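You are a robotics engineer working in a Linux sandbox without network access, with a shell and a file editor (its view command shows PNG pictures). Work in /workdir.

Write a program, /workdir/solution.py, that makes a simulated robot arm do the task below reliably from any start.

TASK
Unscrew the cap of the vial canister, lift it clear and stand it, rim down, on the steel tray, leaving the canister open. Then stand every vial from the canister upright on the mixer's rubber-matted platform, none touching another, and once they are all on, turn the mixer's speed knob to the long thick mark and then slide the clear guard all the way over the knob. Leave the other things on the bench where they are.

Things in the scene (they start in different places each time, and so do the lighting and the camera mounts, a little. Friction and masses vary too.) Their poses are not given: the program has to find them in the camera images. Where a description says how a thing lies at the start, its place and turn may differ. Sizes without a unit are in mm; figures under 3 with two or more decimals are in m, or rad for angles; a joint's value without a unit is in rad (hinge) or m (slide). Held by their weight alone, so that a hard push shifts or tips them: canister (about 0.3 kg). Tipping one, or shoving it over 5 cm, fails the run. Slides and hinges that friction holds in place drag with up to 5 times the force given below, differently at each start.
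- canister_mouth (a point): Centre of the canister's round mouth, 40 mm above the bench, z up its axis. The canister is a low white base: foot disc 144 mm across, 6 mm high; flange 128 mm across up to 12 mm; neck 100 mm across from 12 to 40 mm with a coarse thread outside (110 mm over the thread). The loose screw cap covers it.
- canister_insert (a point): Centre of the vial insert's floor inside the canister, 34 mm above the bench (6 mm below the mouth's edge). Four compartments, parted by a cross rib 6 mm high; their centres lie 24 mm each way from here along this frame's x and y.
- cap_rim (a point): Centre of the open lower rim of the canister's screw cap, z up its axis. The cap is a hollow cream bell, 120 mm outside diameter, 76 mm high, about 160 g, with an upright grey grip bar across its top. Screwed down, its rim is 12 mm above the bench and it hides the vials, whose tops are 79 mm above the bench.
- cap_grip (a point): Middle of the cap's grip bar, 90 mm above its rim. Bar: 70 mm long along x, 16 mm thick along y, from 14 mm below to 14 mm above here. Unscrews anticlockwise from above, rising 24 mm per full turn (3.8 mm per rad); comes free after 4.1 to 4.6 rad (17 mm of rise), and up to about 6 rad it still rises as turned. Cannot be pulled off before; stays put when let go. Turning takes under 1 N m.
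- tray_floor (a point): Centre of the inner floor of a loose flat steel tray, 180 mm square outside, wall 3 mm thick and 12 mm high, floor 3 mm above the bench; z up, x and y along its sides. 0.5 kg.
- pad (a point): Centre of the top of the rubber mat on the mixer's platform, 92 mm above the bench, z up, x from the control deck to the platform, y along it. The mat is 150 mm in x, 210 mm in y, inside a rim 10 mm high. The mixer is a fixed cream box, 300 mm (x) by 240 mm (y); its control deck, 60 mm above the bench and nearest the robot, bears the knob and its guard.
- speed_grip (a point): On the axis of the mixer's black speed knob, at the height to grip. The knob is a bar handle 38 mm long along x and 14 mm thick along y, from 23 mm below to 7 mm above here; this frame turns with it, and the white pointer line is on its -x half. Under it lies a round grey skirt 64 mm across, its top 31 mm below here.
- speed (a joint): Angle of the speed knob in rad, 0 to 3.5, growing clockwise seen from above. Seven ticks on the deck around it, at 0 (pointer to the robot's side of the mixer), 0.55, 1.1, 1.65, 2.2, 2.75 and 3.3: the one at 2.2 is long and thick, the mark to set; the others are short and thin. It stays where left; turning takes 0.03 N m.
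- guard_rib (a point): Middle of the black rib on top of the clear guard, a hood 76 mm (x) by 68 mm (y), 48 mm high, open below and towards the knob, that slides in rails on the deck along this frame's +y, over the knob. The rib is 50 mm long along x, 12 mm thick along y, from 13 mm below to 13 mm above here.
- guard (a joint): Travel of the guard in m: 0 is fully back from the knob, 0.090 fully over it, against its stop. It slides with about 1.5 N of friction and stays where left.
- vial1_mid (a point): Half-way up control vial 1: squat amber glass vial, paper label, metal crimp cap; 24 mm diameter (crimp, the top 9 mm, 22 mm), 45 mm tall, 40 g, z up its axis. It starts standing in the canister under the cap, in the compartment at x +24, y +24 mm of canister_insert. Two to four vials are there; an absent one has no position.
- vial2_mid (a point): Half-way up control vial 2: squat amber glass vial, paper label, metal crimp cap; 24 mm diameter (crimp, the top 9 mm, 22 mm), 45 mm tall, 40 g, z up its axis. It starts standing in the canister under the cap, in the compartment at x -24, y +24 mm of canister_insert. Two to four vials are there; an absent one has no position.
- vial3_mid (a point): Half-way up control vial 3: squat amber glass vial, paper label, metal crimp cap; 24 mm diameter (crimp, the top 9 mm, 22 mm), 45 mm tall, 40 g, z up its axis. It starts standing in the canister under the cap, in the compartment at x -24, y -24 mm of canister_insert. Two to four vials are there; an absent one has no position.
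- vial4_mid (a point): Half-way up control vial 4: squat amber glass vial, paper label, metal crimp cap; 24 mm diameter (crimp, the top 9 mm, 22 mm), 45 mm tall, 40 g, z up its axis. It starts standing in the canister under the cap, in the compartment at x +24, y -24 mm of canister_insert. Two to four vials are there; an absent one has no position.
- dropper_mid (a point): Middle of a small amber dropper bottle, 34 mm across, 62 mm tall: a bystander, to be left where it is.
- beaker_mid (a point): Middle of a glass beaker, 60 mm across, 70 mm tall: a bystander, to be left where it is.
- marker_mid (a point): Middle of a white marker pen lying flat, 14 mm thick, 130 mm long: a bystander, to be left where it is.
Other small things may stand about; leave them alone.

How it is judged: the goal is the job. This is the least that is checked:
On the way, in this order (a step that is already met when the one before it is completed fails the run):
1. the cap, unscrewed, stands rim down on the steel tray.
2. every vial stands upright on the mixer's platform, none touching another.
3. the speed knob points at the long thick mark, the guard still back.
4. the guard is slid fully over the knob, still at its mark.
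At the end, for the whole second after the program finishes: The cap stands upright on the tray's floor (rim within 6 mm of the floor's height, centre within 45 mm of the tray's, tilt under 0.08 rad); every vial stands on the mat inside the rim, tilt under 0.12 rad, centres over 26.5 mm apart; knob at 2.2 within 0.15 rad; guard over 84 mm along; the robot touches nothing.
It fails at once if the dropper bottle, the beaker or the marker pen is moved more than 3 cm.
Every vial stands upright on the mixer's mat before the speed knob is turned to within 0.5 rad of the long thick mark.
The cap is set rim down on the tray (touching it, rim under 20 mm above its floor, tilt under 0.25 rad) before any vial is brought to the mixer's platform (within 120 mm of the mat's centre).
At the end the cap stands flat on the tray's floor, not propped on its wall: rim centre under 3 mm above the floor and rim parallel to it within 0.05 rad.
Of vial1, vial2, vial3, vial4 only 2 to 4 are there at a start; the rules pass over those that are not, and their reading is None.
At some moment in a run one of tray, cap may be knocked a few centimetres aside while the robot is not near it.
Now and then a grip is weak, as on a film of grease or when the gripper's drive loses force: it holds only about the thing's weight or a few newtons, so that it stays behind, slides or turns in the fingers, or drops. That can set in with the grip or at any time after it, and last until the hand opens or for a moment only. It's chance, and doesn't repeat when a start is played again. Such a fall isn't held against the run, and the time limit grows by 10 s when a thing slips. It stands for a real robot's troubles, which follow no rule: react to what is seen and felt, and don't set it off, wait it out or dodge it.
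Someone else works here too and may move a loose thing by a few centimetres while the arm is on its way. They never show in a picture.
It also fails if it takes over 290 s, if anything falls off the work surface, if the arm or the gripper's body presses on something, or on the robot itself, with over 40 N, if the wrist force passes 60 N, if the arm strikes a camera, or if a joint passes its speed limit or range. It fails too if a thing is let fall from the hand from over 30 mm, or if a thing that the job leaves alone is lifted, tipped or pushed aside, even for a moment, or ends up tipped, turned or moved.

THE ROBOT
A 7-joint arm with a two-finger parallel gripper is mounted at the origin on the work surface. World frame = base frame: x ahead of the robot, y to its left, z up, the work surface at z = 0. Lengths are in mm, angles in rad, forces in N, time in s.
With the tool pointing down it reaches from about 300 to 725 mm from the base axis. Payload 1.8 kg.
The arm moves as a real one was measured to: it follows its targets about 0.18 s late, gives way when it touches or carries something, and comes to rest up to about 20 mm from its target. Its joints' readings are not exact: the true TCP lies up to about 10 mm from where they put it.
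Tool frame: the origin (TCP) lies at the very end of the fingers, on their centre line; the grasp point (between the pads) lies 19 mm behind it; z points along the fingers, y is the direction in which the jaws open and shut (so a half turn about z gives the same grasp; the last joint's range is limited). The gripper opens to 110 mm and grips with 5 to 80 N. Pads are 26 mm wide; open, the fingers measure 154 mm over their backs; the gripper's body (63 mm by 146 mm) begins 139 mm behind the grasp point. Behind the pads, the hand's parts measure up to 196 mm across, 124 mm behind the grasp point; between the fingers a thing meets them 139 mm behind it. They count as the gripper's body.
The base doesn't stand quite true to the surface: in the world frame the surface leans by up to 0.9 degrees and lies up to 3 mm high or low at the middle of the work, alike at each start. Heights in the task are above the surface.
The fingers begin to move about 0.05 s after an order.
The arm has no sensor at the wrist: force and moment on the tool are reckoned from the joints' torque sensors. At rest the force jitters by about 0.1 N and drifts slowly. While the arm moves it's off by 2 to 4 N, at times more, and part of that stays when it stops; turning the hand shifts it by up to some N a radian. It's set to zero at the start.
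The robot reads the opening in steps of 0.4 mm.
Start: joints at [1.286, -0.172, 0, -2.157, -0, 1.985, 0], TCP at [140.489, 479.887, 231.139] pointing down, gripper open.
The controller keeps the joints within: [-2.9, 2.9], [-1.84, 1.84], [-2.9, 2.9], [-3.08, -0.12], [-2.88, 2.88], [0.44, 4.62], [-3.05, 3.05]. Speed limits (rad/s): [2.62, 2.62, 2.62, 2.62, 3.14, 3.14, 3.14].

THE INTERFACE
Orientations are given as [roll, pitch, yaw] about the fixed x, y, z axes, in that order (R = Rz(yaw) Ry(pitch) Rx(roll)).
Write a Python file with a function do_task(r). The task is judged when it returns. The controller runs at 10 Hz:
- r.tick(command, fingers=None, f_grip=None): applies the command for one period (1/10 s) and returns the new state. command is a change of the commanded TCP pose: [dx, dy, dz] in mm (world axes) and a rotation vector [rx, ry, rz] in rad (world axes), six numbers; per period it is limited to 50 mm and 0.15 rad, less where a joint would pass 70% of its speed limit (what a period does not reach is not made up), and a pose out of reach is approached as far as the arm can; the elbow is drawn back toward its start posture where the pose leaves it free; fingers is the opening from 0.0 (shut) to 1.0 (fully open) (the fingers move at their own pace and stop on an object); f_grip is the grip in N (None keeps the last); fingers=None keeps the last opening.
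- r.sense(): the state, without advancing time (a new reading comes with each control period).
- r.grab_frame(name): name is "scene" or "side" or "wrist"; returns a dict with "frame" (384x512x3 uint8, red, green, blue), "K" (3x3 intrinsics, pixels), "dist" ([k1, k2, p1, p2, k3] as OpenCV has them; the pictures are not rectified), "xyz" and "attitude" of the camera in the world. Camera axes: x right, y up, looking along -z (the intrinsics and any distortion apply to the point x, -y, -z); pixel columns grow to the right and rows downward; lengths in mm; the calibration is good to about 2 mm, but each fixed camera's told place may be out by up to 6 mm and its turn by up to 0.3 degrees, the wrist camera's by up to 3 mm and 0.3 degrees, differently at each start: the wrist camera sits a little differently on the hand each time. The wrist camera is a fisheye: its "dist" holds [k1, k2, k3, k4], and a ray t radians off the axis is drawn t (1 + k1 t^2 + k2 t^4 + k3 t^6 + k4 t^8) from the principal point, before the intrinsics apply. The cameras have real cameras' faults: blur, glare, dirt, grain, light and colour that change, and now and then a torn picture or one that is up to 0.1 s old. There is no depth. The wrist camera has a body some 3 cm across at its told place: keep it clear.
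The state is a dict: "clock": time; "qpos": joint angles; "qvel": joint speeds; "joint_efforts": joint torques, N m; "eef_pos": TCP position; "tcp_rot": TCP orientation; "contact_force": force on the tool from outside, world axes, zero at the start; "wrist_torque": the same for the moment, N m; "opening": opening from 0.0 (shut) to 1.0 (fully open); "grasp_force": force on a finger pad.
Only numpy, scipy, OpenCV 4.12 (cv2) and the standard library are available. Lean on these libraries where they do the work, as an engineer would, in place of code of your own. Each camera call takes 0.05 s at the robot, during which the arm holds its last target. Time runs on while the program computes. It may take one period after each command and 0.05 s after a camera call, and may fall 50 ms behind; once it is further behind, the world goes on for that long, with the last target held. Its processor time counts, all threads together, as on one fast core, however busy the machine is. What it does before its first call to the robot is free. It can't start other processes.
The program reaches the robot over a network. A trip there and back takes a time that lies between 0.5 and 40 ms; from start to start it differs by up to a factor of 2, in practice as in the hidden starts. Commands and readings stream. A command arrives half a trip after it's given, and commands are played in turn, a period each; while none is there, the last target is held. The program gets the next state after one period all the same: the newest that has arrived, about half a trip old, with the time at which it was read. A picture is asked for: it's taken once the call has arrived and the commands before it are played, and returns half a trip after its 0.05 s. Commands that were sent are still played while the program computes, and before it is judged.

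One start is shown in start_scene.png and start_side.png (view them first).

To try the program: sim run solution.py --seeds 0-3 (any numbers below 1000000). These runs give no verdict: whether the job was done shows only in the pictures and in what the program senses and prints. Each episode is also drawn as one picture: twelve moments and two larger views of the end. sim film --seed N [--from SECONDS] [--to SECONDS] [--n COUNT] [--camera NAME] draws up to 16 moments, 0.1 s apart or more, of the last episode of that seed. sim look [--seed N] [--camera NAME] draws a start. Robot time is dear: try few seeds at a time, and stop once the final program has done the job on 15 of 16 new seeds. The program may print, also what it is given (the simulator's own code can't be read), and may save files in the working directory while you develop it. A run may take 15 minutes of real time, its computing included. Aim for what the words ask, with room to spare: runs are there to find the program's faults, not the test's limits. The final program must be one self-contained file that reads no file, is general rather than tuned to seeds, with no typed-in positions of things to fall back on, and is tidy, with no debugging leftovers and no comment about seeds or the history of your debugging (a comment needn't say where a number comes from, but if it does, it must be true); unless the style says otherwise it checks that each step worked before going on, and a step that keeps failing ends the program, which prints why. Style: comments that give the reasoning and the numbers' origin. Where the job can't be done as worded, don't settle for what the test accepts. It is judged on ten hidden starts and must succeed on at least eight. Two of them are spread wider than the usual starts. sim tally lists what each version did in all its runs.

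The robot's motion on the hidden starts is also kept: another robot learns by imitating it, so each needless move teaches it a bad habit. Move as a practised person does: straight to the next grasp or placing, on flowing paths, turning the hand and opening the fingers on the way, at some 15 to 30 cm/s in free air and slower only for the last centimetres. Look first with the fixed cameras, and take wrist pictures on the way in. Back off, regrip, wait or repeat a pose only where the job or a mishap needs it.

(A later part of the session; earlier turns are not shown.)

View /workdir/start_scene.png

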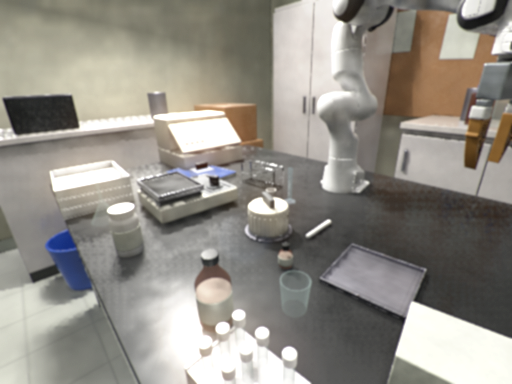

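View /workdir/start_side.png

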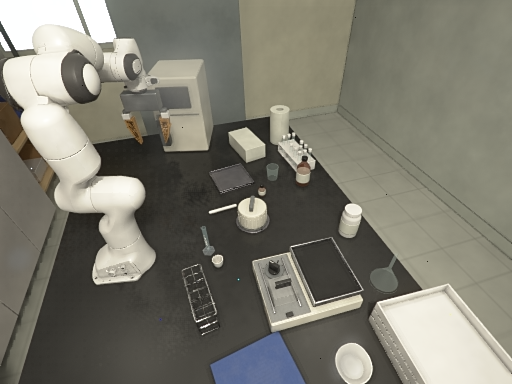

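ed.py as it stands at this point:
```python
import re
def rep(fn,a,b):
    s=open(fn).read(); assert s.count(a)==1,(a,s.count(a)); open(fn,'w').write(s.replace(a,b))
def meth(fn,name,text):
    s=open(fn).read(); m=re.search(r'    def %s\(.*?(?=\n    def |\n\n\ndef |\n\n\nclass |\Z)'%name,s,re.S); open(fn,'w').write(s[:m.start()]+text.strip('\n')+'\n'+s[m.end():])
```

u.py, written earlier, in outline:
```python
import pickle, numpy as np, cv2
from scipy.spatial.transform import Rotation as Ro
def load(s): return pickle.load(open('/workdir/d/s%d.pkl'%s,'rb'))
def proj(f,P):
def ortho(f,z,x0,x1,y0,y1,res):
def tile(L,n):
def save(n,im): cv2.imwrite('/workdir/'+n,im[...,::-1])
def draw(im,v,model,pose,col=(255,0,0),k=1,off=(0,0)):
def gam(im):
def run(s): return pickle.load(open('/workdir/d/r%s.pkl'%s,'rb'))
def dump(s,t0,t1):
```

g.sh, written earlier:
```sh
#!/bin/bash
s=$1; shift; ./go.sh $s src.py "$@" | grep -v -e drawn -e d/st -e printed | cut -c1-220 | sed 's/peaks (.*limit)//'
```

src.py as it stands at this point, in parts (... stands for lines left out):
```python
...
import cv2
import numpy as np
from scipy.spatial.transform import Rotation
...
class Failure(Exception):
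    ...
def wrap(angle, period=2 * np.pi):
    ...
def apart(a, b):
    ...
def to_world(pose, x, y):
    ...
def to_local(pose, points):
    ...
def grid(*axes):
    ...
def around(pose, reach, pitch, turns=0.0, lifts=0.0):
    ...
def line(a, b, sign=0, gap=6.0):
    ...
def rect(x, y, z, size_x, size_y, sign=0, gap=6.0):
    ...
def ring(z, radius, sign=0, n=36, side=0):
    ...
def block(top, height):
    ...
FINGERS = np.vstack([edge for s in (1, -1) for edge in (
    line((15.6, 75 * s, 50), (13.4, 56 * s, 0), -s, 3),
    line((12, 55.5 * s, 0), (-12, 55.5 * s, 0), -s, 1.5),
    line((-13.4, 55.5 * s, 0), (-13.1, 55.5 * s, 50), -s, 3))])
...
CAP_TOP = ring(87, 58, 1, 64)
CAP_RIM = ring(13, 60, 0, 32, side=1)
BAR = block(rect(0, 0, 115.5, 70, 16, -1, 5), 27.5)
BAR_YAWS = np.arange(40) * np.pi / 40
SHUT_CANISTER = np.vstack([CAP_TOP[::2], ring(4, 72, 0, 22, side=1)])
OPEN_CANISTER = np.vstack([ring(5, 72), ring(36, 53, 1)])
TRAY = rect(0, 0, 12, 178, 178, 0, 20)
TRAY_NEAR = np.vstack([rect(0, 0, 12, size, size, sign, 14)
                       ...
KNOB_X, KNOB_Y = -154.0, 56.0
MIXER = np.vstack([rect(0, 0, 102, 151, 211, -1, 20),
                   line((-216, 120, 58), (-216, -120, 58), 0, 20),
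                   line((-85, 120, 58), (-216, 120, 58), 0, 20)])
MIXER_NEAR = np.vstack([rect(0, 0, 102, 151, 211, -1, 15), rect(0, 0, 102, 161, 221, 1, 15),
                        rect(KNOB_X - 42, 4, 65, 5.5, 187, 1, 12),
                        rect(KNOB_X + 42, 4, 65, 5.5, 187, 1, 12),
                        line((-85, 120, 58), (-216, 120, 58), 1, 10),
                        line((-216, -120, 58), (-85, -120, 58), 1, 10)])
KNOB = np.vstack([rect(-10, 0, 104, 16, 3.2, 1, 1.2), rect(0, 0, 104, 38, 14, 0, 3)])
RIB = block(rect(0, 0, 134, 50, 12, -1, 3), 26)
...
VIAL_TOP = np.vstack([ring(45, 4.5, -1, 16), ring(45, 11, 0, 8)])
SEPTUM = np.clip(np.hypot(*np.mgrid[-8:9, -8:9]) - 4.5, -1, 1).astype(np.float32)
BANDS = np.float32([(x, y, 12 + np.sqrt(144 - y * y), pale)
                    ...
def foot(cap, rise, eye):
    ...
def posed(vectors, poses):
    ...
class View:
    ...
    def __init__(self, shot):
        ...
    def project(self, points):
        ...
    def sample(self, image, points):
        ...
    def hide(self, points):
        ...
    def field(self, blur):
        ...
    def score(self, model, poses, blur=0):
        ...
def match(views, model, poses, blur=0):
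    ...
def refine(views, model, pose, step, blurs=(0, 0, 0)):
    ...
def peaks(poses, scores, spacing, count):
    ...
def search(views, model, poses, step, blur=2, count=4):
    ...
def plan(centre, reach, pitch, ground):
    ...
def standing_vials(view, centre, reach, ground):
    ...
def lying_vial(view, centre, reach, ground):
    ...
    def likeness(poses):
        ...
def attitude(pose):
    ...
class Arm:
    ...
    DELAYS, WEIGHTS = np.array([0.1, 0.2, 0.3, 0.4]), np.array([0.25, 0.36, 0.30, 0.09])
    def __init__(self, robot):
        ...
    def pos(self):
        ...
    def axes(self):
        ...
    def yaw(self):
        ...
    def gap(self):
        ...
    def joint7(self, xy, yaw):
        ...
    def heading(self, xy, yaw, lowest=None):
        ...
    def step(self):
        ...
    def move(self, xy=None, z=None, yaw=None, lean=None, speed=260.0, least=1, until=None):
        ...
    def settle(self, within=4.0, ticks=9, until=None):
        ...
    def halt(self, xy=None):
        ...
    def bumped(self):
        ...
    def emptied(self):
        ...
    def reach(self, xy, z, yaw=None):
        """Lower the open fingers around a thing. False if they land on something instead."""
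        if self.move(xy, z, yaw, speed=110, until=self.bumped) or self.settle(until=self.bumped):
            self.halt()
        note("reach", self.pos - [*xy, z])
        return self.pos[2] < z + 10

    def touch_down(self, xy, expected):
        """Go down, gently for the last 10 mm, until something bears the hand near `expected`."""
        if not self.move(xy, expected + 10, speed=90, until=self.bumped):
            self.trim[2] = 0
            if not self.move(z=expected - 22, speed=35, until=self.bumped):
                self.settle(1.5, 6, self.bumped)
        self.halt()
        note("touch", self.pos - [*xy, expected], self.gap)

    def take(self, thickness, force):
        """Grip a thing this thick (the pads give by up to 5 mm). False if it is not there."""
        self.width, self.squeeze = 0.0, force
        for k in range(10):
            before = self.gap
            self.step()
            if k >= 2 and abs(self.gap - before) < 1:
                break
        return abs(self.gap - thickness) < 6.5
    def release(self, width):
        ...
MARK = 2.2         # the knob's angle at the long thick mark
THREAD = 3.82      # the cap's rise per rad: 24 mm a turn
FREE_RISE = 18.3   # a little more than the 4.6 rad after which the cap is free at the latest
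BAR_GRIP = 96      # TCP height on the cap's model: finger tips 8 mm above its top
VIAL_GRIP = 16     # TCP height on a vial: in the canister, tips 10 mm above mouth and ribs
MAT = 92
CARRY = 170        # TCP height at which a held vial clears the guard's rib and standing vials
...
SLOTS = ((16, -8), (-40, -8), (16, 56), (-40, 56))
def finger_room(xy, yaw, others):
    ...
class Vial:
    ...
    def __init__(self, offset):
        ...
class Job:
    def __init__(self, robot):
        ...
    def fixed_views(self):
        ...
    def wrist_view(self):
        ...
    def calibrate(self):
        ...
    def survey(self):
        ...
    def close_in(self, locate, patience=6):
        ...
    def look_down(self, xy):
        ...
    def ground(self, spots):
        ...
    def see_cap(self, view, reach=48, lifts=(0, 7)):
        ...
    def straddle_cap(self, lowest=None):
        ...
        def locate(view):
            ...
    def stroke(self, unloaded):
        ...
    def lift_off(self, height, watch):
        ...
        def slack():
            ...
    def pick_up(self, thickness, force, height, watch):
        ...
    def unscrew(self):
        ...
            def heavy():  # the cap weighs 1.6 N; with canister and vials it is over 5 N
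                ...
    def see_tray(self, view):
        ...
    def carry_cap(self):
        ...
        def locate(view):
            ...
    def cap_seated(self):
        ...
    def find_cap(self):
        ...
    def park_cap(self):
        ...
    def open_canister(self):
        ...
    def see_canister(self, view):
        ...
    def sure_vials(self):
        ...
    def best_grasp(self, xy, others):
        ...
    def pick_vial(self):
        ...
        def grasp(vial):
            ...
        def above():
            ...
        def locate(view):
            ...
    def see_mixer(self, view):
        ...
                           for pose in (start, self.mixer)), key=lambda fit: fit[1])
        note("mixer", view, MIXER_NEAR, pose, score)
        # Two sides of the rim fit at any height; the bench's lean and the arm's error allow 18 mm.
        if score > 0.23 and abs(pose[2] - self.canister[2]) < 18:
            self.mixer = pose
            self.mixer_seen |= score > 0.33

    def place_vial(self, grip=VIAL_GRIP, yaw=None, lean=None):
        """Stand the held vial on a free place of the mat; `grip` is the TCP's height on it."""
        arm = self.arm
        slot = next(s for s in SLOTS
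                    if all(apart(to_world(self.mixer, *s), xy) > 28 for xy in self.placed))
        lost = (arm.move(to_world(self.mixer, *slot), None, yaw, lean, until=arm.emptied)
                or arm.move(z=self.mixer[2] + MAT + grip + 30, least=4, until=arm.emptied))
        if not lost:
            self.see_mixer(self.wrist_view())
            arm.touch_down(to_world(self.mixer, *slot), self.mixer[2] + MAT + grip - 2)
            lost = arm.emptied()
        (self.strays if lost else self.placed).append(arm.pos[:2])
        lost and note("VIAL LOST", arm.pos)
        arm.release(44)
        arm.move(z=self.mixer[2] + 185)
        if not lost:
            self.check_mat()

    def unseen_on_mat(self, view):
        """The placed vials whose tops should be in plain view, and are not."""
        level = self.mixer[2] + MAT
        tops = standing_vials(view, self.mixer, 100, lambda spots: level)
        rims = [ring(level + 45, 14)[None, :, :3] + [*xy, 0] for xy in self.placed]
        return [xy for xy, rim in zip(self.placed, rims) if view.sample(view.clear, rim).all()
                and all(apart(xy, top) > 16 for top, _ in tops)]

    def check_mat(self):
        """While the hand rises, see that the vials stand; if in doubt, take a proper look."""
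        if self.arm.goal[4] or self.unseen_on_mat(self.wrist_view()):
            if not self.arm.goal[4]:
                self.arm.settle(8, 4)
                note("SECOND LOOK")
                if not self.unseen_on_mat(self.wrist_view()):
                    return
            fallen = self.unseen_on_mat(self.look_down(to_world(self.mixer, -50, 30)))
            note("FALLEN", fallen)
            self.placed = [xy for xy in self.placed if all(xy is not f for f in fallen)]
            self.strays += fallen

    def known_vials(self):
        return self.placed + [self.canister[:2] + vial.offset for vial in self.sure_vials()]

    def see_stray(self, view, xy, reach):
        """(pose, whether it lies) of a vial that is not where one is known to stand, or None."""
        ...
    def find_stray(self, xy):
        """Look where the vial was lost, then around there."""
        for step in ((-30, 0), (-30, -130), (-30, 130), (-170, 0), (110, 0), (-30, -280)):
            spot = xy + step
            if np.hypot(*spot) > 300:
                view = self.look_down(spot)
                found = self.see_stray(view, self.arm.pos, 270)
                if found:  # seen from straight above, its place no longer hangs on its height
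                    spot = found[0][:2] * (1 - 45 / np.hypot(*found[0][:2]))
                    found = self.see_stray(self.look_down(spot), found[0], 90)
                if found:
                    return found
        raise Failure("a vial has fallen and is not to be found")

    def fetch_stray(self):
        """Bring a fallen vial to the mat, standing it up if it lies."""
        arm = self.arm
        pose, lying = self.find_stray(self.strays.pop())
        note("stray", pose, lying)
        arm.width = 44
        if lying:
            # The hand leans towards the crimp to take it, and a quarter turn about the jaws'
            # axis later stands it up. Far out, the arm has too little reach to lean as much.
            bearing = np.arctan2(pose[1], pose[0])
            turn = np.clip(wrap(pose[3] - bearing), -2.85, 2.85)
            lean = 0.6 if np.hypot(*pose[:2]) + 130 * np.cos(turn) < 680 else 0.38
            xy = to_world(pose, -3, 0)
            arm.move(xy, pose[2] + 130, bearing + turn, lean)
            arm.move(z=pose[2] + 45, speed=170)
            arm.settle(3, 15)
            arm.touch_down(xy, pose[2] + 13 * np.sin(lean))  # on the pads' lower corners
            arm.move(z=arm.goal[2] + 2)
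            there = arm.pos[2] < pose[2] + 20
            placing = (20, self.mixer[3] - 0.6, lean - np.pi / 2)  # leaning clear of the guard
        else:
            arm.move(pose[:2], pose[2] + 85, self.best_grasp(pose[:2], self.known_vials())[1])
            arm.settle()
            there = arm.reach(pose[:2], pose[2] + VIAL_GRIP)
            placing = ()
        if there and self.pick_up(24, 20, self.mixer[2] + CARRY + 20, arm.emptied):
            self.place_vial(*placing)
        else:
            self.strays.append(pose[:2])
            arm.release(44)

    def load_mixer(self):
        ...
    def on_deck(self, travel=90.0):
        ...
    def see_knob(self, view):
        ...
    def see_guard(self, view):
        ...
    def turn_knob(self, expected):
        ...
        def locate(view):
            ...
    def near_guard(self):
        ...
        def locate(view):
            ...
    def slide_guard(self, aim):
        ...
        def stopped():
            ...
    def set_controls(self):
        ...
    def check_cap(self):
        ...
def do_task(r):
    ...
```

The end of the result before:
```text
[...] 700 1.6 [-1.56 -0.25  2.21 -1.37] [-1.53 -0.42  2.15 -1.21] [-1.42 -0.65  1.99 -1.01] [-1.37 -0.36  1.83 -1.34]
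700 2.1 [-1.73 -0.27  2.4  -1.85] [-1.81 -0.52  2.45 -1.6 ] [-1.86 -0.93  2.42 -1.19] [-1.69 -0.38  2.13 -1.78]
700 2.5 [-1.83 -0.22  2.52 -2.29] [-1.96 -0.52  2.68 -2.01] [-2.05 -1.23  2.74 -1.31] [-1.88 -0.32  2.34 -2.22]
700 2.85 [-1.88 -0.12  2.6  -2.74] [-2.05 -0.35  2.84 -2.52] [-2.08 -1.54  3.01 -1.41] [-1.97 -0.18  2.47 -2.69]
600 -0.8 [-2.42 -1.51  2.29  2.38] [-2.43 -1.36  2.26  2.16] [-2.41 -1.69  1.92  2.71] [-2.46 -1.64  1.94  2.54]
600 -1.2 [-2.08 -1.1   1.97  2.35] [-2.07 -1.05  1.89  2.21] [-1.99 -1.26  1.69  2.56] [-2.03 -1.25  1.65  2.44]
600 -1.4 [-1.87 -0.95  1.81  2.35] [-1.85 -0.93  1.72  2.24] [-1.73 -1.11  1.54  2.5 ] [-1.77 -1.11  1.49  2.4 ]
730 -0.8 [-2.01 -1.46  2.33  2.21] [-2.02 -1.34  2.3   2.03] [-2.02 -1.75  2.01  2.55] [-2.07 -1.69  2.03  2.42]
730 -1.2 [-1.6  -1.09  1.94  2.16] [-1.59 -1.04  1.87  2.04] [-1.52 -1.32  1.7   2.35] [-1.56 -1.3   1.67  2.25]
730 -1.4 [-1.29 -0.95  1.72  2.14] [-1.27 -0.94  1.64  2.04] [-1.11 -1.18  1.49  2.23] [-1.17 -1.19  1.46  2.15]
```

```bash
cd /workdir; python - <<'E'
from ed import *
f='src.py'
rep(f,"return self.pos[2] < z + 10","return self.pos[2] < z + 10 and apart(self.pos, xy) < 12")
meth(f,'place_vial','''
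    def place_vial(self, grip=VIAL_GRIP, lean=0.0):
        """Stand the held vial on a free place of the mat. `grip` is the TCP's height on it and
        `lean` the hand's, when it is upright."""
        arm = self.arm
        slot = next(s for s in SLOTS
                    if all(apart(to_world(self.mixer, *s), xy) > 28 for xy in self.placed))
        # A leaning hand points across the arm: pointing along it, the wrist would flip over.
        yaw = np.arctan2(self.mixer[1], self.mixer[0]) - 1.1 if lean else None
        lost = (arm.move(to_world(self.mixer, *slot), None, yaw, 0.0, until=arm.emptied)
                or (lean and arm.move(lean=lean, until=arm.emptied))
                or arm.move(z=self.mixer[2] + MAT + grip + 30, least=4, until=arm.emptied))
        if not lost:
            if not lean:
                self.see_mixer(self.wrist_view())
            arm.touch_down(to_world(self.mixer, *slot), self.mixer[2] + MAT + grip - 2)
            lost = arm.emptied()
        (self.strays if lost else self.placed).append(arm.pos[:2])
        lost and note("VIAL LOST", arm.pos)
        arm.release(44)
        arm.move(z=self.mixer[2] + 185)
        if arm.goal[4]:
            arm.move(lean=0.0)
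        if not lost:
            self.check_mat()
''')
meth(f,'check_mat','''
    def check_mat(self):
        """While the hand rises, see that the vials stand; if in doubt, take a proper look."""
        if not self.unseen_on_mat(self.wrist_view()):
            return
        self.arm.settle(8, 4)
        note("SECOND LOOK")
        if self.unseen_on_mat(self.wrist_view()):
            fallen = self.unseen_on_mat(self.look_down(to_world(self.mixer, -50, 30)))
            note("FALLEN", fallen)
            self.placed = [xy for xy in self.placed if all(xy is not f for f in fallen)]
            self.strays += fallen
''')
rep(f,"""axis later stands it up. Far out, the arm has too little reach to lean as much.
""","""axis later stands it up. It leans less where the arm would run out of reach, or
            # where the fingers would point outwards so far as to straighten the wrist.
""")
rep(f,"""            lean = 0.6 if np.hypot(*pose[:2]) + 130 * np.cos(turn) < 680 else 0.38
""","""            easy = abs(turn) < 2.1 and np.hypot(*pose[:2]) + 130 * np.cos(turn) < 680
            lean = 0.6 if easy else 0.22
""")
rep(f,"placing = (20, self.mixer[3] - 0.6, lean - np.pi / 2)  # leaning clear of the guard","placing = (20, lean - np.pi / 2)")
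E
python -c "
from u import *
dump(23,25.3,27.9)"; ./g.sh 24,27,28-31 hook1.py
```

```text
25.37 [ 648.2 -130.6  178.1] [-0.02  0.    0.02] F [-1.4 -2.4 -0.7] Mz 0.16 gap 21.0/0 gf 20.0
25.47 [ 644.4 -156.3  178.2] [-0.02  0.01  0.02] F [-1.2 -1.7  0.9] Mz 0.16 gap 21.0/0 gf 20.0
25.57 [ 642.2 -181.7  178.8] [-0.01  0.01  0.02] F [-1.7 -1.9 -0.4] Mz 0.26 gap 21.0/0 gf 20.0
25.67 [ 641.2 -207.1  179.4] [-0.01  0.01  0.02] F [-1.2 -2.9  0.1] Mz 0.18 gap 22.4/25 gf 3.5
25.77 [ 641.1 -231.8  179.6] [-0.01  0.01  0.02] F [-2.6 -3.3  0.6] Mz 0.40 gap 24.5/25 gf 0.0
25.87 [ 641.5 -253.5  178.5] [-0.01  0.    0.02] F [-1.7 -3.2 -0. ] Mz 0.26 gap 24.9/25 gf 0.0
25.97 [ 642.5 -269.5  174.8] [-0.    0.    0.02] F [-2.9 -3.5  0.6] Mz 0.43 gap 23.5/0 gf 0.0
26.21 [ 643.7 -278.5  158.7] [0.   0.02 0.02] F [-3.  -3.6 -0.3] Mz 0.49 gap 0.4/0 gf 0.0
26.31 [ 645.  -275.5  154.9] [0.   0.02 0.02] F [-2.4 -3.1 -0.1] Mz 0.42 gap 0.4/0 gf 0.0
26.41 [ 645.6 -272.8  151.5] [0.01 0.02 0.03] F [-1.8 -4.   0.4] Mz 0.29 gap 0.4/0 gf 0.0
26.51 [ 646.  -271.   147.2] [0.01 0.03 0.03] F [-3.3 -2.8  1.5] Mz 0.52 gap 0.4/0 gf 0.0
26.61 [ 648.  -271.2  141.6] [0.01 0.02 0.03] F [-2.5 -1.9  0.4] Mz 0.42 gap 0.4/0 gf 0.0
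26.71 [ 650.9 -273.   135.5] [0.01 0.02 0.03] F [-2.8 -3.3 -0.1] Mz 0.48 gap 0.4/0 gf 0.0
26.81 [ 653.9 -275.2  129.3] [0.01 0.02 0.03] F [-2.1 -2.4 -0.5] Mz 0.38 gap 0.4/0 gf 0.0
26.91 [ 656.3 -276.9  123.9] [0.01 0.01 0.03] F [-2.  -2.3 -0.2] Mz 0.36 gap 0.4/0 gf 0.0
27.01 [ 658.4 -278.   119.8] [0.01 0.01 0.03] F [-2.6 -1.4 -0.8] Mz 0.46 gap 0.4/0 gf 0.0
27.11 [ 660.5 -278.5  116.8] [0.01 0.   0.03] F [-2.5 -1.6  1.1] Mz 0.43 gap 0.4/0 gf 0.0
27.21 [ 662.4 -278.7  114.2] [0.01 0.   0.03] F [-2.7 -3.1  0.3] Mz 0.43 gap 0.4/0 gf 0.0
27.31 [ 664.1 -278.7  111.5] [ 0.01 -0.    0.03] F [-2.  -2.7  0.4] Mz 0.31 gap 0.4/0 gf 0.0
27.41 [ 665.5 -278.7  108.4] [ 0.01 -0.    0.03] F [-2.6 -3.2  0.4] Mz 0.42 gap 0.4/0 gf 0.0
27.51 [ 666.7 -278.7  105.2] [ 0.01 -0.01  0.03] F [-1.9 -2.4  0.7] Mz 0.33 gap 0.4/0 gf 0.0
27.61 [ 667.4 -278.9  102.2] [ 0.01 -0.01  0.03] F [-2.3 -2.6 -0.5] Mz 0.40 gap 0.4/0 gf 0.0
27.71 [ 667.6 -279.   101.6] [ 0.01 -0.01  0.03] F [-4.3 -1.7  4.1] Mz 0.45 gap 0.4/0 gf 1.6
27.81 [ 667.5 -279.   101.6] [ 0.01 -0.01  0.03] F [-3.8 -1.9  5. ] Mz 0.44 gap 0.4/0 gf 2.2
seed 24: ran (74.34 s, 0.58 s of it while the program computed)
  : {'wrist_N': 10.91, 'joint_speed': 0.56}; upsets: ['tray was moved 35 mm at 15.3 s', 'tray knocked at 31.7 s']
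    0.0 survey [402.  285.   -5.5   0. ] 0.73 [467.    21.     2.     1.24] 0.71 [ 603.5 -243.5    0.     0.1] 0.71
    4.4 reach [ 4.07  1.96 -1.67]
    7.5 stroke 3.03 9.27 -0.1 -0.6 15.42 [415.07 289.17 109.9 ]
    13.9 stroke 3.01 11.56 -0.19 -0.77 15.42 [421.11 289.21 123.89]
    18.0 touch [-0.31 -2.27  2.32] 13.67
    21.5 vials [2.08 1.89 1.94]
    22.5 reach [1.25 1.56 0.19]
    DROP 24.025 [437.77 267.29 180.79] [411.44 323.57  56.47]
    24.5 VIAL LOST [483.29 136.33 174.47]
    27.6 stray [483.63 215.19   7.62   1.28] True
    32.2 touch [-3.25 -6.8   6.58] 44.15
    40.6 touch [-7.31  1.02 -5.61] 19.97
    46.2 vials [3.69 2.3 ]
    47.1 reach [0.45 0.35 3.53]
    51.5 touch [-3.02  0.78  2.89] 21.02
    55.6 vials [4.13]
    56.5 reach [-0.9   0.16  3.28]
    60.9 touch [3.47 0.12 2.04] 21.02
    64.4 reach [-2.32 -2.78  0.03]
    66.7 turned True 0.23 2.19 12.26
    68.4 angles [None, 2.1]
    69.3 reach [-0.14 -0.86  1.7 ]
    72.8 guard [np.float64(94.736005074998)] 91.5
    72.8 cap check [0.04 7.83] 0.38 0.34
    Done: cap on the tray, 3 vials on the mat, knob set, guard shut.
seed 27: ran (79.5 s, 0.67 s of it while the program computed)
  : {'wrist_N': 9.91, 'joint_speed': 0.44}; upsets: ['tray was moved 32 mm at 3.1 s']
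    0.0 survey [514.5 330.   -6.5   0. ] 0.71 [630.   156.5   -2.     0.29] 0.81 [ 603.   -235.5     0.      0.14] 0.81
    4.9 reach [ 4.22  3.55 -1.75]
    9.3 stroke 4.79 15.94 0.59 -0.33 15.42 [522.8  326.95 114.28]
    14.3 stroke 1.1 4.59 0.02 -0.64 15.42 [522.93 331.27 121.11]
    18.4 touch [-3.35  1.18  0.97] 13.67
    21.1 vials [2.34 2.3  2.13 1.58]
    22.5 reach [ 4.21  2.78 -1.42]
    DROP 24.2667 [554.45 210.64 172.49] [528.31 363.06  53.21]
    24.8 VIAL LOST [564.47  76.85 176.67]
    27.4 stray [535.56  30.34   5.38   0.49] True
    31.2 touch [ 1.27 -1.78 -4.98] 44.15
    38.0 touch [-12.06  -1.74   6.73] 20.67
    43.4 vials [4.27 4.09 3.54]
    44.3 reach [0.22 0.45 3.06]
    48.6 touch [-6.55  2.85  1.21] 20.32
    52.5 vials [6.19 5.79]
    53.4 reach [1.32 0.83 3.04]
    57.7 touch [-0.16 -0.83 -3.3 ] 20.32
    61.4 vials [7.92]
    62.3 reach [1.56 0.27 2.9 ]
    66.8 touch [ 1.56 -1.09 -1.67] 20.32
    69.6 reach [-2.91  0.21  1.61]
    72.0 turned True 0.29 2.2 12.26
    73.6 angles [None, 2.19]
    74.5 reach [-0.43 -1.23  1.58]
    77.9 guard [np.float64(93.99152798063037)] 92.0
    77.9 cap check [-15.13  -3.8 ] 0.39 0.4
    Done: cap on the tray, 4 vials on the mat, knob set, guard shut.
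seed 28: ran (69.13 s, 0.44 s of it while the program computed)
  : {'wrist_N': 7.28, 'joint_speed': 0.55}; upsets: ['cap knocked at 32.0 s']
    0.0 survey [540.   35.5  -4.    0. ] 0.8 [390.5 420.5  -2.    0.7] 0.78 [ 642.5  -306.5     0.     -0.11] 0.86
    5.3 reach [ 4.68  0.4  -1.9 ]
    7.9 stroke 2.34 6.09 0.91 -0.05 15.77 [549.85  26.52 103.8 ]
    14.5 stroke 3.14 6.08 0.48 -0.72 15.42 [556.09  24.48 112.34]
    20.5 stroke 2.46 7.36 0.63 -0.29 15.42 [557.69  24.33 120.08]
    25.2 touch [ 1.9   1.59 -2.25] 13.67
    28.4 vials [1.65 1.65]
    29.4 reach [ 0.5   0.22 -0.54]
    DROP 31.6 [ 617.56 -230.37  172.24] [548.87  -9.03  53.01]
    33.5 touch [  6.72   0.71 -15.11] 0.35
    33.5 VIAL LOST [ 671.92 -328.35  101.52]
    35.8 stray [ 636.54 -328.28  102.62    4.66] True
    40.9 touch [-2.03  1.55 -4.02] 44.15
    45.7 touch [ 1.12 -3.58  3.67] 20.67
    50.6 vials [3.09]
    51.5 reach [-1.12 -0.06  3.67]
    51.9 SLACK
    56.5 touch [ 4.13 -0.06  0.07] 20.32
    59.9 reach [-1.49 -0.56 -0.25]
    62.0 turned True 0.5 2.19 12.26
    63.7 angles [None, 2.15]
    64.6 reach [-0.19 -0.1   1.21]
    67.5 guard [np.float64(94.67029704067052)] 92.5
    67.5 cap check [-27.62  -6.71] 0.54 0.76
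    Done: cap on the tray, 2 vials on the mat, knob set, guard shut.
seed 29: ran (89.68 s, 0.56 s of it while the program computed)
  : {'wrist_N': 8.34, 'joint_speed': 0.43}; upsets: ['tray knocked at 24.3 s']
    0.0 survey [679.   -2.5  -2.5   0. ] 0.67 [490.5  227.5    1.5    0.77] 0.79 [ 619.   -252.5     0.      0.04] 0.89
    5.0 reach [2.14 2.55 0.78]
    9.3 stroke 4.64 16.07 0.14 -0.38 15.42 [681.68  -8.44 116.05]
    14.1 stroke 0.84 3.74 -0.0 -0.58 15.42 [683.23  -4.98 121.19]
    18.2 touch [ 1.17  0.37 -0.66] 12.97
    21.3 vials [2.2  2.47 1.57 2.15]
    22.3 reach [ 1.72  2.27 -0.43]
    DROP 23.375 [689.33  26.16 121.82] [685.78  27.37  54.84]
    23.9 VIAL LOST [674.61 -62.93 179.5 ]
    27.0 stray [673.33  25.59  43.88   2.2 ] True
    32.7 touch [ 0.41 -1.12 35.83] 44.15
    37.8 stray [672.59  25.61  43.88   2.23] True
    44.4 touch [ 5.12  1.28 -1.9 ] 43.8
    55.1 touch [ 2.41 -1.64 -2.94] 20.67
    59.7 vials [3.91 3.14 3.9 ]
    60.7 reach [-1.36 -0.54 -0.49]
    64.0 touch [-1.7   0.82 -0.24] 20.32
    66.6 vials [5.74 5.71]
    67.5 reach [-0.52 -1.34  3.38]
    70.7 touch [-1.82  1.07 -2.1 ] 20.32
    73.1 vials [7.56]
    74.0 reach [-0.68 -0.45  3.2 ]
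    77.5 touch [-2.75  2.16 -2.14] 20.32
    80.4 reach [-2.75  1.33  2.04]
    82.2 turned True 0.94 2.2 12.26
    83.8 angles [None, 2.14]
    84.8 reach [-1.08 -3.6   0.27]
    88.1 guard [np.float64(94.51270023928568)] 91.5
    88.1 cap check [5.83 2.66] 0.46 0.5
    Done: cap on the tray, 4 vials on the mat, knob set, guard shut.
seed 30: ran (64.5 s, 0.89 s of it while the program computed)
  : {'wrist_N': 10.76, 'joint_speed': 0.44}
    0.0 survey [591.   65.5  -1.    0. ] 0.92 [539.5  331.5   -5.     0.19] 0.77 [ 611.5  -276.      0.     -0.04] 1.0
    6.0 reach [ 4.08  1.51 -2.02]
    10.8 stroke 5.33 16.54 0.18 -0.94 15.42 [597.99  59.5  114.46]
    15.5 stroke 0.69 4.0 -0.75 -0.72 15.77 [595.01  60.71 121.58]
    19.5 touch [-0.58 -0.67  0.17] 11.56
    22.6 vials [1.6  1.67]
    23.5 reach [-1.39  1.3   3.43]
    DROP 24.5667 [576.86  82.74 102.66] [566.6   80.22  51.51]
    25.1 VIAL LOST [579.76  29.52 176.93]
    29.0 stray [611.51 220.74   4.62   5.91] True
    33.4 touch [-5.6  -0.19  1.78] 44.15
    40.1 touch [-0.4  -4.09  8.19] 20.32
    45.1 vials [3.42]
    46.1 reach [-0.57 -0.73 -0.92]
    46.5 SLACK
    50.7 touch [ 3.61 -1.99 -1.45] 20.67
    54.2 reach [-1.15  0.34  0.01]
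    56.6 turned True 0.3 2.2 12.26
    58.3 angles [None, 2.22]
    59.2 reach [-1.4  -3.08  1.92]
    62.9 guard [np.float64(95.72763363029097)] 92.5
    62.9 cap check [ 4.94 -4.02] 0.42 0.44
    Done: cap on the tray, 2 vials on the mat, knob set, guard shut.
seed 31: ran (77.32 s, 0.51 s of it while the program computed)
  : {'wrist_N': 25.87, 'joint_speed': 0.44}; upsets: ['tray was moved 18 mm at 16.1 s', 'cap knocked at 37.9 s']
    0.0 survey [396. 337.  -2.   0.] 0.82 [690.    75.    -1.5   -0.11] 0.79 [ 618.5 -285.5    0.     0. ] 0.89
    4.2 reach [ 3.94  2.6  -1.55]
    7.7 stroke 3.55 9.75 -0.25 -0.86 15.42 [412.75 343.71 109.09]
    13.9 stroke 2.73 10.98 -0.86 -1.28 15.42 [416.63 347.03 122.64]
    18.5 touch [2.84 1.76 1.89] 13.67
    21.7 vials [1.67 1.64 1.68 1.65]
    22.7 reach [-0.93 -0.67 -0.39]
    DROP 24.0083 [399.02 329.5  164.32] [384.03 340.81  54.64]
    24.5 VIAL LOST [448.15 212.38 173.8 ]
    27.1 stray [472.06  93.38   6.38   0.  ] False
    29.3 reach [ 3.38  1.6  42.13]
    31.8 stray [472.28  93.52   6.38   0.  ] False
    33.9 reach [ 2.19 -0.72 42.18]
    36.4 stray [471.45  93.85   6.38   0.  ] False
    38.5 reach [ 1.02  1.37 42.29]
    41.1 stray [471.42  93.85   6.38   0.  ] False
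    43.2 reach [ 1.54  0.9  42.29]
    45.8 stray [471.7   93.9    6.38   0.  ] False
    47.9 reach [ 1.11  1.44 42.3 ]
    50.4 stray [471.88  93.49   6.38   0.  ] False
    52.5 reach [ 1.16  1.19 42.33]
    55.0 stray [472.19  94.39   6.38   0.  ] False
    57.1 reach [ 1.56  0.91 42.24]
    59.7 stray [471.38  93.54   6.38   0.  ] False
    61.8 reach [ 1.12  1.21 42.34]
    64.4 stray [471.47  93.95   6.38   0.  ] False
    66.5 reach [ 1.29  1.09 42.29]
    69.1 stray [471.64  94.06   6.38   0.  ] False
    71.2 reach [ 1.45  0.99 42.23]
    73.8 stray [471.99  94.03   6.38   0.  ] False
    75.9 reach [ 1.41  1.09 42.17]
    Stopped: the vials do not all come to stand on the mat
6 run
```

```bash
cd /workdir; python -c "
from u import *
show(31,'a.png',sel=(24,33),n=4)"; ls -t pics | head -8; grep -n "def place_vial" src.py
```

View /workdir/a.png

```text
25.9 [417. 214. 227.]  top [469.1  95.4] 1.71 top [422.1 374.4] 1.65 top [428.1 308.4] 1.65 top [459.1 346.4] 1.64 top [294.1 -13.6] 1.04 top [481.1  66.4] 1.02
27.1 [425.  87. 229.]  top [472.1  93.4] 1.71
30.9 [441.  96. 227.]  top [462.3 340.5] 1.62 top [431.3 303.5] 1.59 top [471.3  94.5] 1.57
31.8 [431.  86. 224.]  top [472.3  93.5] 1.66
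film_85_31.png
film_85_30.png
film_85_29.png
film_85_28.png
film_85_27.png
film_85_24.png
film_79_27.png
film_79_24.png
927:    def place_vial(self, grip=VIAL_GRIP, lean=0.0):
```

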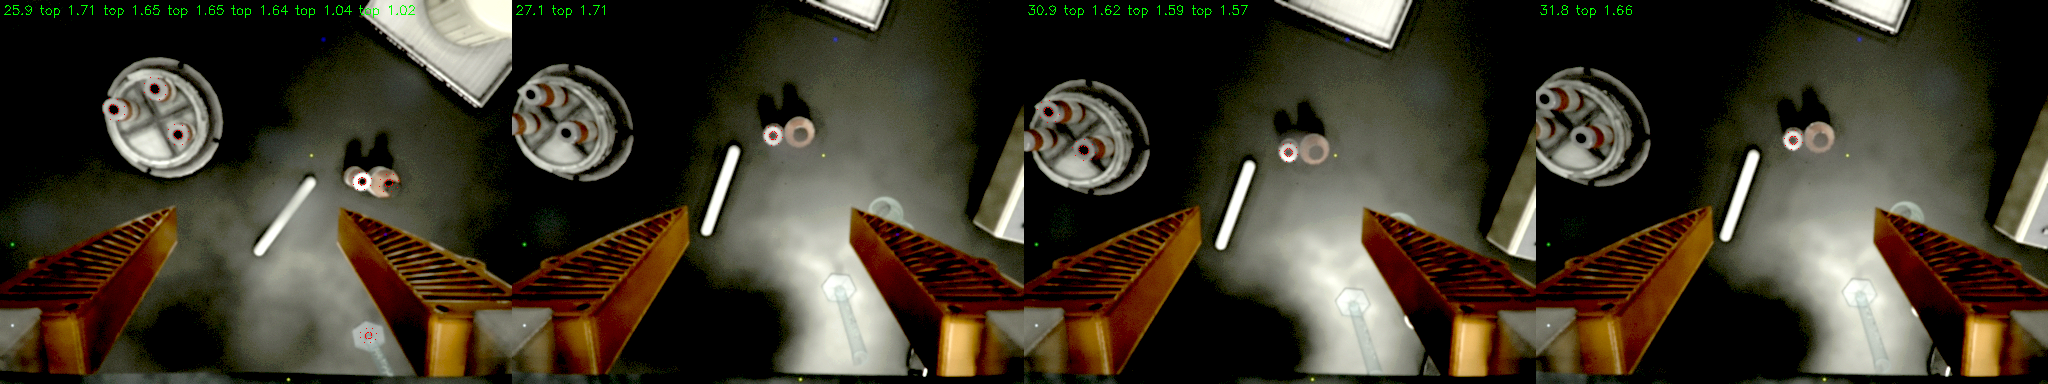

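```bash
cd /workdir; python - <<'E'
from ed import *
f='src.py'
rep(f,"""                    found = self.see_stray(self.look_down(spot), found[0], 90)
                if found:
                    return found
""","""                    view = self.look_down(spot)
                    found = self.see_stray(view, found[0], 90)
                if found:
                    return (*found, view)
""")
rep(f,'''"""Look where the vial was lost, then around there."""''','''"""Look where the vial was lost, then around there. Returns (pose, lying, view)."""''')
rep(f,"pose, lying = self.find_stray","pose, lying, view = self.find_stray")
rep(f,"""            arm.move(pose[:2], pose[2] + 85, self.best_grasp(pose[:2], self.known_vials())[1])
""","""            # It may have come to rest against something: shun the side that looks unlike the rest.
            sides = ring(45, 27)[:, :3] + pose[:3]
            colours = view.sample(cv2.blur(view.rgb, (9, 9)), sides[None])[0].astype(float)
            odd = sides[np.abs(colours - np.median(colours, 0)).sum(1).argmax(), :2]
            _, yaw = self.best_grasp(pose[:2], self.known_vials() + [odd])
            arm.move(pose[:2], pose[2] + 85, yaw)
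""")
meth(f,'touch_down','''
    def touch_down(self, xy, expected):
        """Go down, gently for the last 10 mm, until something bears the hand near `expected`."""
        def over():
            return self.bumped() or self.gap < 7

        if not self.move(xy, expected + 10, speed=90, until=over):
            self.trim[2] = 0
            if not self.move(z=expected - 22, speed=35, until=over):
                self.settle(1.5, 6, over)
        self.halt()
        note("touch", self.pos - [*xy, expected], self.gap)
''')
E
cat > hook2.py <<'E'
_H={}
def _hook(s,c,f,g):
    st=s.last;p=st['eef_pos']
    if f==0 and 9<st['opening']*110<17 and g>40:
        _H.setdefault('p0',p.copy());_H.setdefault('u',(p[0]*7.3)%1)
        if 'n' not in _H and np.linalg.norm(p-_H['p0'])>8+250*_H['u']**2: _H['n']=4;print('DROP',st['clock'],p,_H['p0'])
    if _H.get('n',0)>0: _H['n']-=1;f=17/110
    return c,f,g
E
./g.sh 32-37 hook2.py
```

View /workdir/pics/film_85_29.png

```text
seed 32: ran (34.73 s, 0.78 s of it while the program computed)
  : {'wrist_N': 3.96, 'joint_speed': 0.44}; upsets: ['cap knocked at 25.7 s']
    0.0 survey [545.5 243.    3.5   0. ] 0.76 [457.5   21.5    8.5    0.21] 0.68 [ 625.   -293.      0.      0.07] 1.0
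    4.9 reach [ 4.46  2.25 -2.1 ]
    9.0 stroke 4.36 5.3 0.19 -0.88 15.42 [554.48 238.22  99.15]
    15.5 stroke 3.13 11.11 -0.27 -1.25 15.42 [554.82 237.34 112.94]
    20.5 stroke 1.1 3.65 -0.32 -0.41 15.42 [559.68 242.74 118.4 ]
    DROP 22.0 [538.   161.34 209.29] [559.68 242.74 118.4 ]
    24.8 NO STEADY SIGHT
    24.8 CAP MISHAP True 0.35 [462.93  15.09 118.05]
    29.1 NO STEADY SIGHT
    31.2 NO STEADY SIGHT
    33.3 NO STEADY SIGHT
    Stopped: the fingers do not get down beside the cap's bar
seed 33: ran (25.94 s, 0.79 s of it while the program computed)
  : {'wrist_N': 13.75, 'joint_speed': 0.44}
    0.0 survey [470.5 373.   -4.    0. ] 0.79 [570.5  -17.5    4.5    0.06] 0.76 [ 631.5  -289.      0.      0.03] 0.8
    5.2 reach [ 3.79  3.7  -1.67]
    10.1 stroke 5.45 15.44 0.12 -1.01 15.42 [482.94 375.28 111.2 ]
    15.2 stroke 1.24 4.76 -0.4 -0.91 15.42 [476.58 375.24 119.19]
    DROP 16.0583 [477.85 375.42 138.41] [476.58 375.24 119.19]
    16.7 CAP MISHAP True 1.75 [511.44 287.34 216.38]
    21.4 reach [ 4.05 -2.15 25.98]
    23.4 reach [-1.73 -0.13 30.17]
    24.6 reach [-0.78 -2.37 28.18]
    Stopped: the fingers do not get down beside the cap's bar
seed 34: ran (38.35 s, 0.54 s of it while the program computed)
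  : {'wrist_N': 13.09, 'joint_speed': 0.5}
    0.0 survey [569.5 219.    0.    0. ] 0.8 [369.5  314.     6.5    1.26] 0.78 [ 611.5  -266.      0.     -0.06] 0.95
    5.3 reach [ 4.04  2.23 -1.72]
    9.7 stroke 4.78 11.61 -0.39 -1.32 15.42 [573.36 217.94 109.48]
    15.4 stroke 2.05 8.28 -0.96 -1.52 15.42 [569.07 218.23 121.05]
    DROP 16.2667 [568.06 216.51 142.17] [569.07 218.23 121.05]
    16.9 CAP MISHAP True 1.75 [507.82 254.14 218.85]
    21.5 reach [ 1.21 -1.04 32.  ]
    28.3 NO STEADY SIGHT
    37.0 NO STEADY SIGHT
    Stopped: the fingers do not get down beside the cap's bar
seed 35: ran (41.51 s, 1.51 s of it while the program computed)
  : {'wrist_N': 3.53, 'joint_speed': 0.44}; upsets: ['tray was moved 22 mm at 2.5 s']
    0.0 survey [370.  254.   -1.5   0. ] 0.8 [526.    68.5   -1.     0.36] 0.76 [ 589.   -263.5     0.     -0.11] 0.9
    3.7 reach [2.4  0.5  1.32]
    7.1 stroke 3.45 8.73 0.39 -0.63 15.42 [383.19 262.93 110.51]
    13.4 stroke 2.86 11.42 -0.21 -0.84 15.42 [386.81 264.49 122.49]
    DROP 14.8917 [451.1  166.94 212.38] [386.81 264.49 122.49]
    17.7 NO STEADY SIGHT
    17.7 CAP MISHAP True 0.35 [545.92  46.44 122.09]
    25.0 reach [-0.75 -1.11 -0.43]
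    25.5 NOTHING TAKEN 0.35
    25.5 CAP MISHAP False 0.35 [390.8  281.56  89.68]
    30.0 reach [-0.24 -2.23  1.01]
    30.5 NOTHING TAKEN 0.35
    30.5 CAP MISHAP False 0.35 [392.18 281.44  92.42]
    35.1 reach [-0.07 -2.6   1.01]
    35.6 NOTHING TAKEN 0.35
    35.6 CAP MISHAP False 0.35 [391.74 282.04  91.53]
    40.2 reach [-0.9  -1.31  0.81]
    Stopped: the cap does not come to stand on the tray
seed 36: ran (42.5 s, 0.63 s of it while the program computed)
  : {'wrist_N': 11.24, 'joint_speed': 0.56}
    0.0 survey [495.5  84.5  -1.    0. ] 0.77 [341.5 391.5   1.    1.1] 0.85 [ 633.5  -292.      0.     -0.15] 1.02
    5.4 reach [ 4.06  0.06 -2.01]
    9.1 stroke 3.85 6.55 0.01 -0.53 15.42 [506.1   75.14 107.43]
    15.7 stroke 3.14 12.31 -0.55 -1.1 15.42 [513.18  73.49 122.37]
    DROP 16.55 [509.96  73.74 155.39] [513.18  73.49 122.37]
    17.1 CAP MISHAP True 2.45 [468.07 173.08 217.82]
    24.2 reach [ 5.65  1.54 32.81]
    33.5 NO STEADY SIGHT
    41.2 NO STEADY SIGHT
    Stopped: the fingers do not get down beside the cap's bar
seed 37: ran (34.13 s, 1.38 s of it while the program computed)
  : {'wrist_N': 2.96, 'joint_speed': 0.44}
    0.0 survey [379. 230.  -5.   0.] 0.82 [526.    48.5   -4.     1.12] 0.74 [ 633.   -280.5     0.     -0.06] 0.99
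    3.7 reach [ 1.09 -1.    0.52]
    6.4 stroke 2.49 8.35 -0.21 -0.75 15.42 [393.3  229.49 108.7 ]
    12.8 stroke 2.99 12.25 -0.84 -1.18 15.42 [393.21 228.87 122.43]
    DROP 13.8083 [393.72 226.23 177.34] [393.21 228.87 122.43]
    14.4 CAP MISHAP True 2.1 [466.29 121.07 215.85]
    20.6 reach [ 1.94 -0.27  3.31]
    21.1 NOTHING TAKEN 0.35
    21.1 CAP MISHAP False 0.35 [599.69  42.84 127.02]
    24.8 reach [-0.85 -0.92  0.04]
    25.3 NOTHING TAKEN 0.35
    25.3 CAP MISHAP False 0.35 [602.04  45.23 130.75]
    28.8 reach [-1.19 -0.08 -0.46]
    29.3 NOTHING TAKEN 0.35
    29.3 CAP MISHAP False 0.35 [601.75  44.85 130.29]
    32.8 reach [-1.17 -0.39 -0.55]
    Stopped: the cap does not come to stand on the tray
6 run
```

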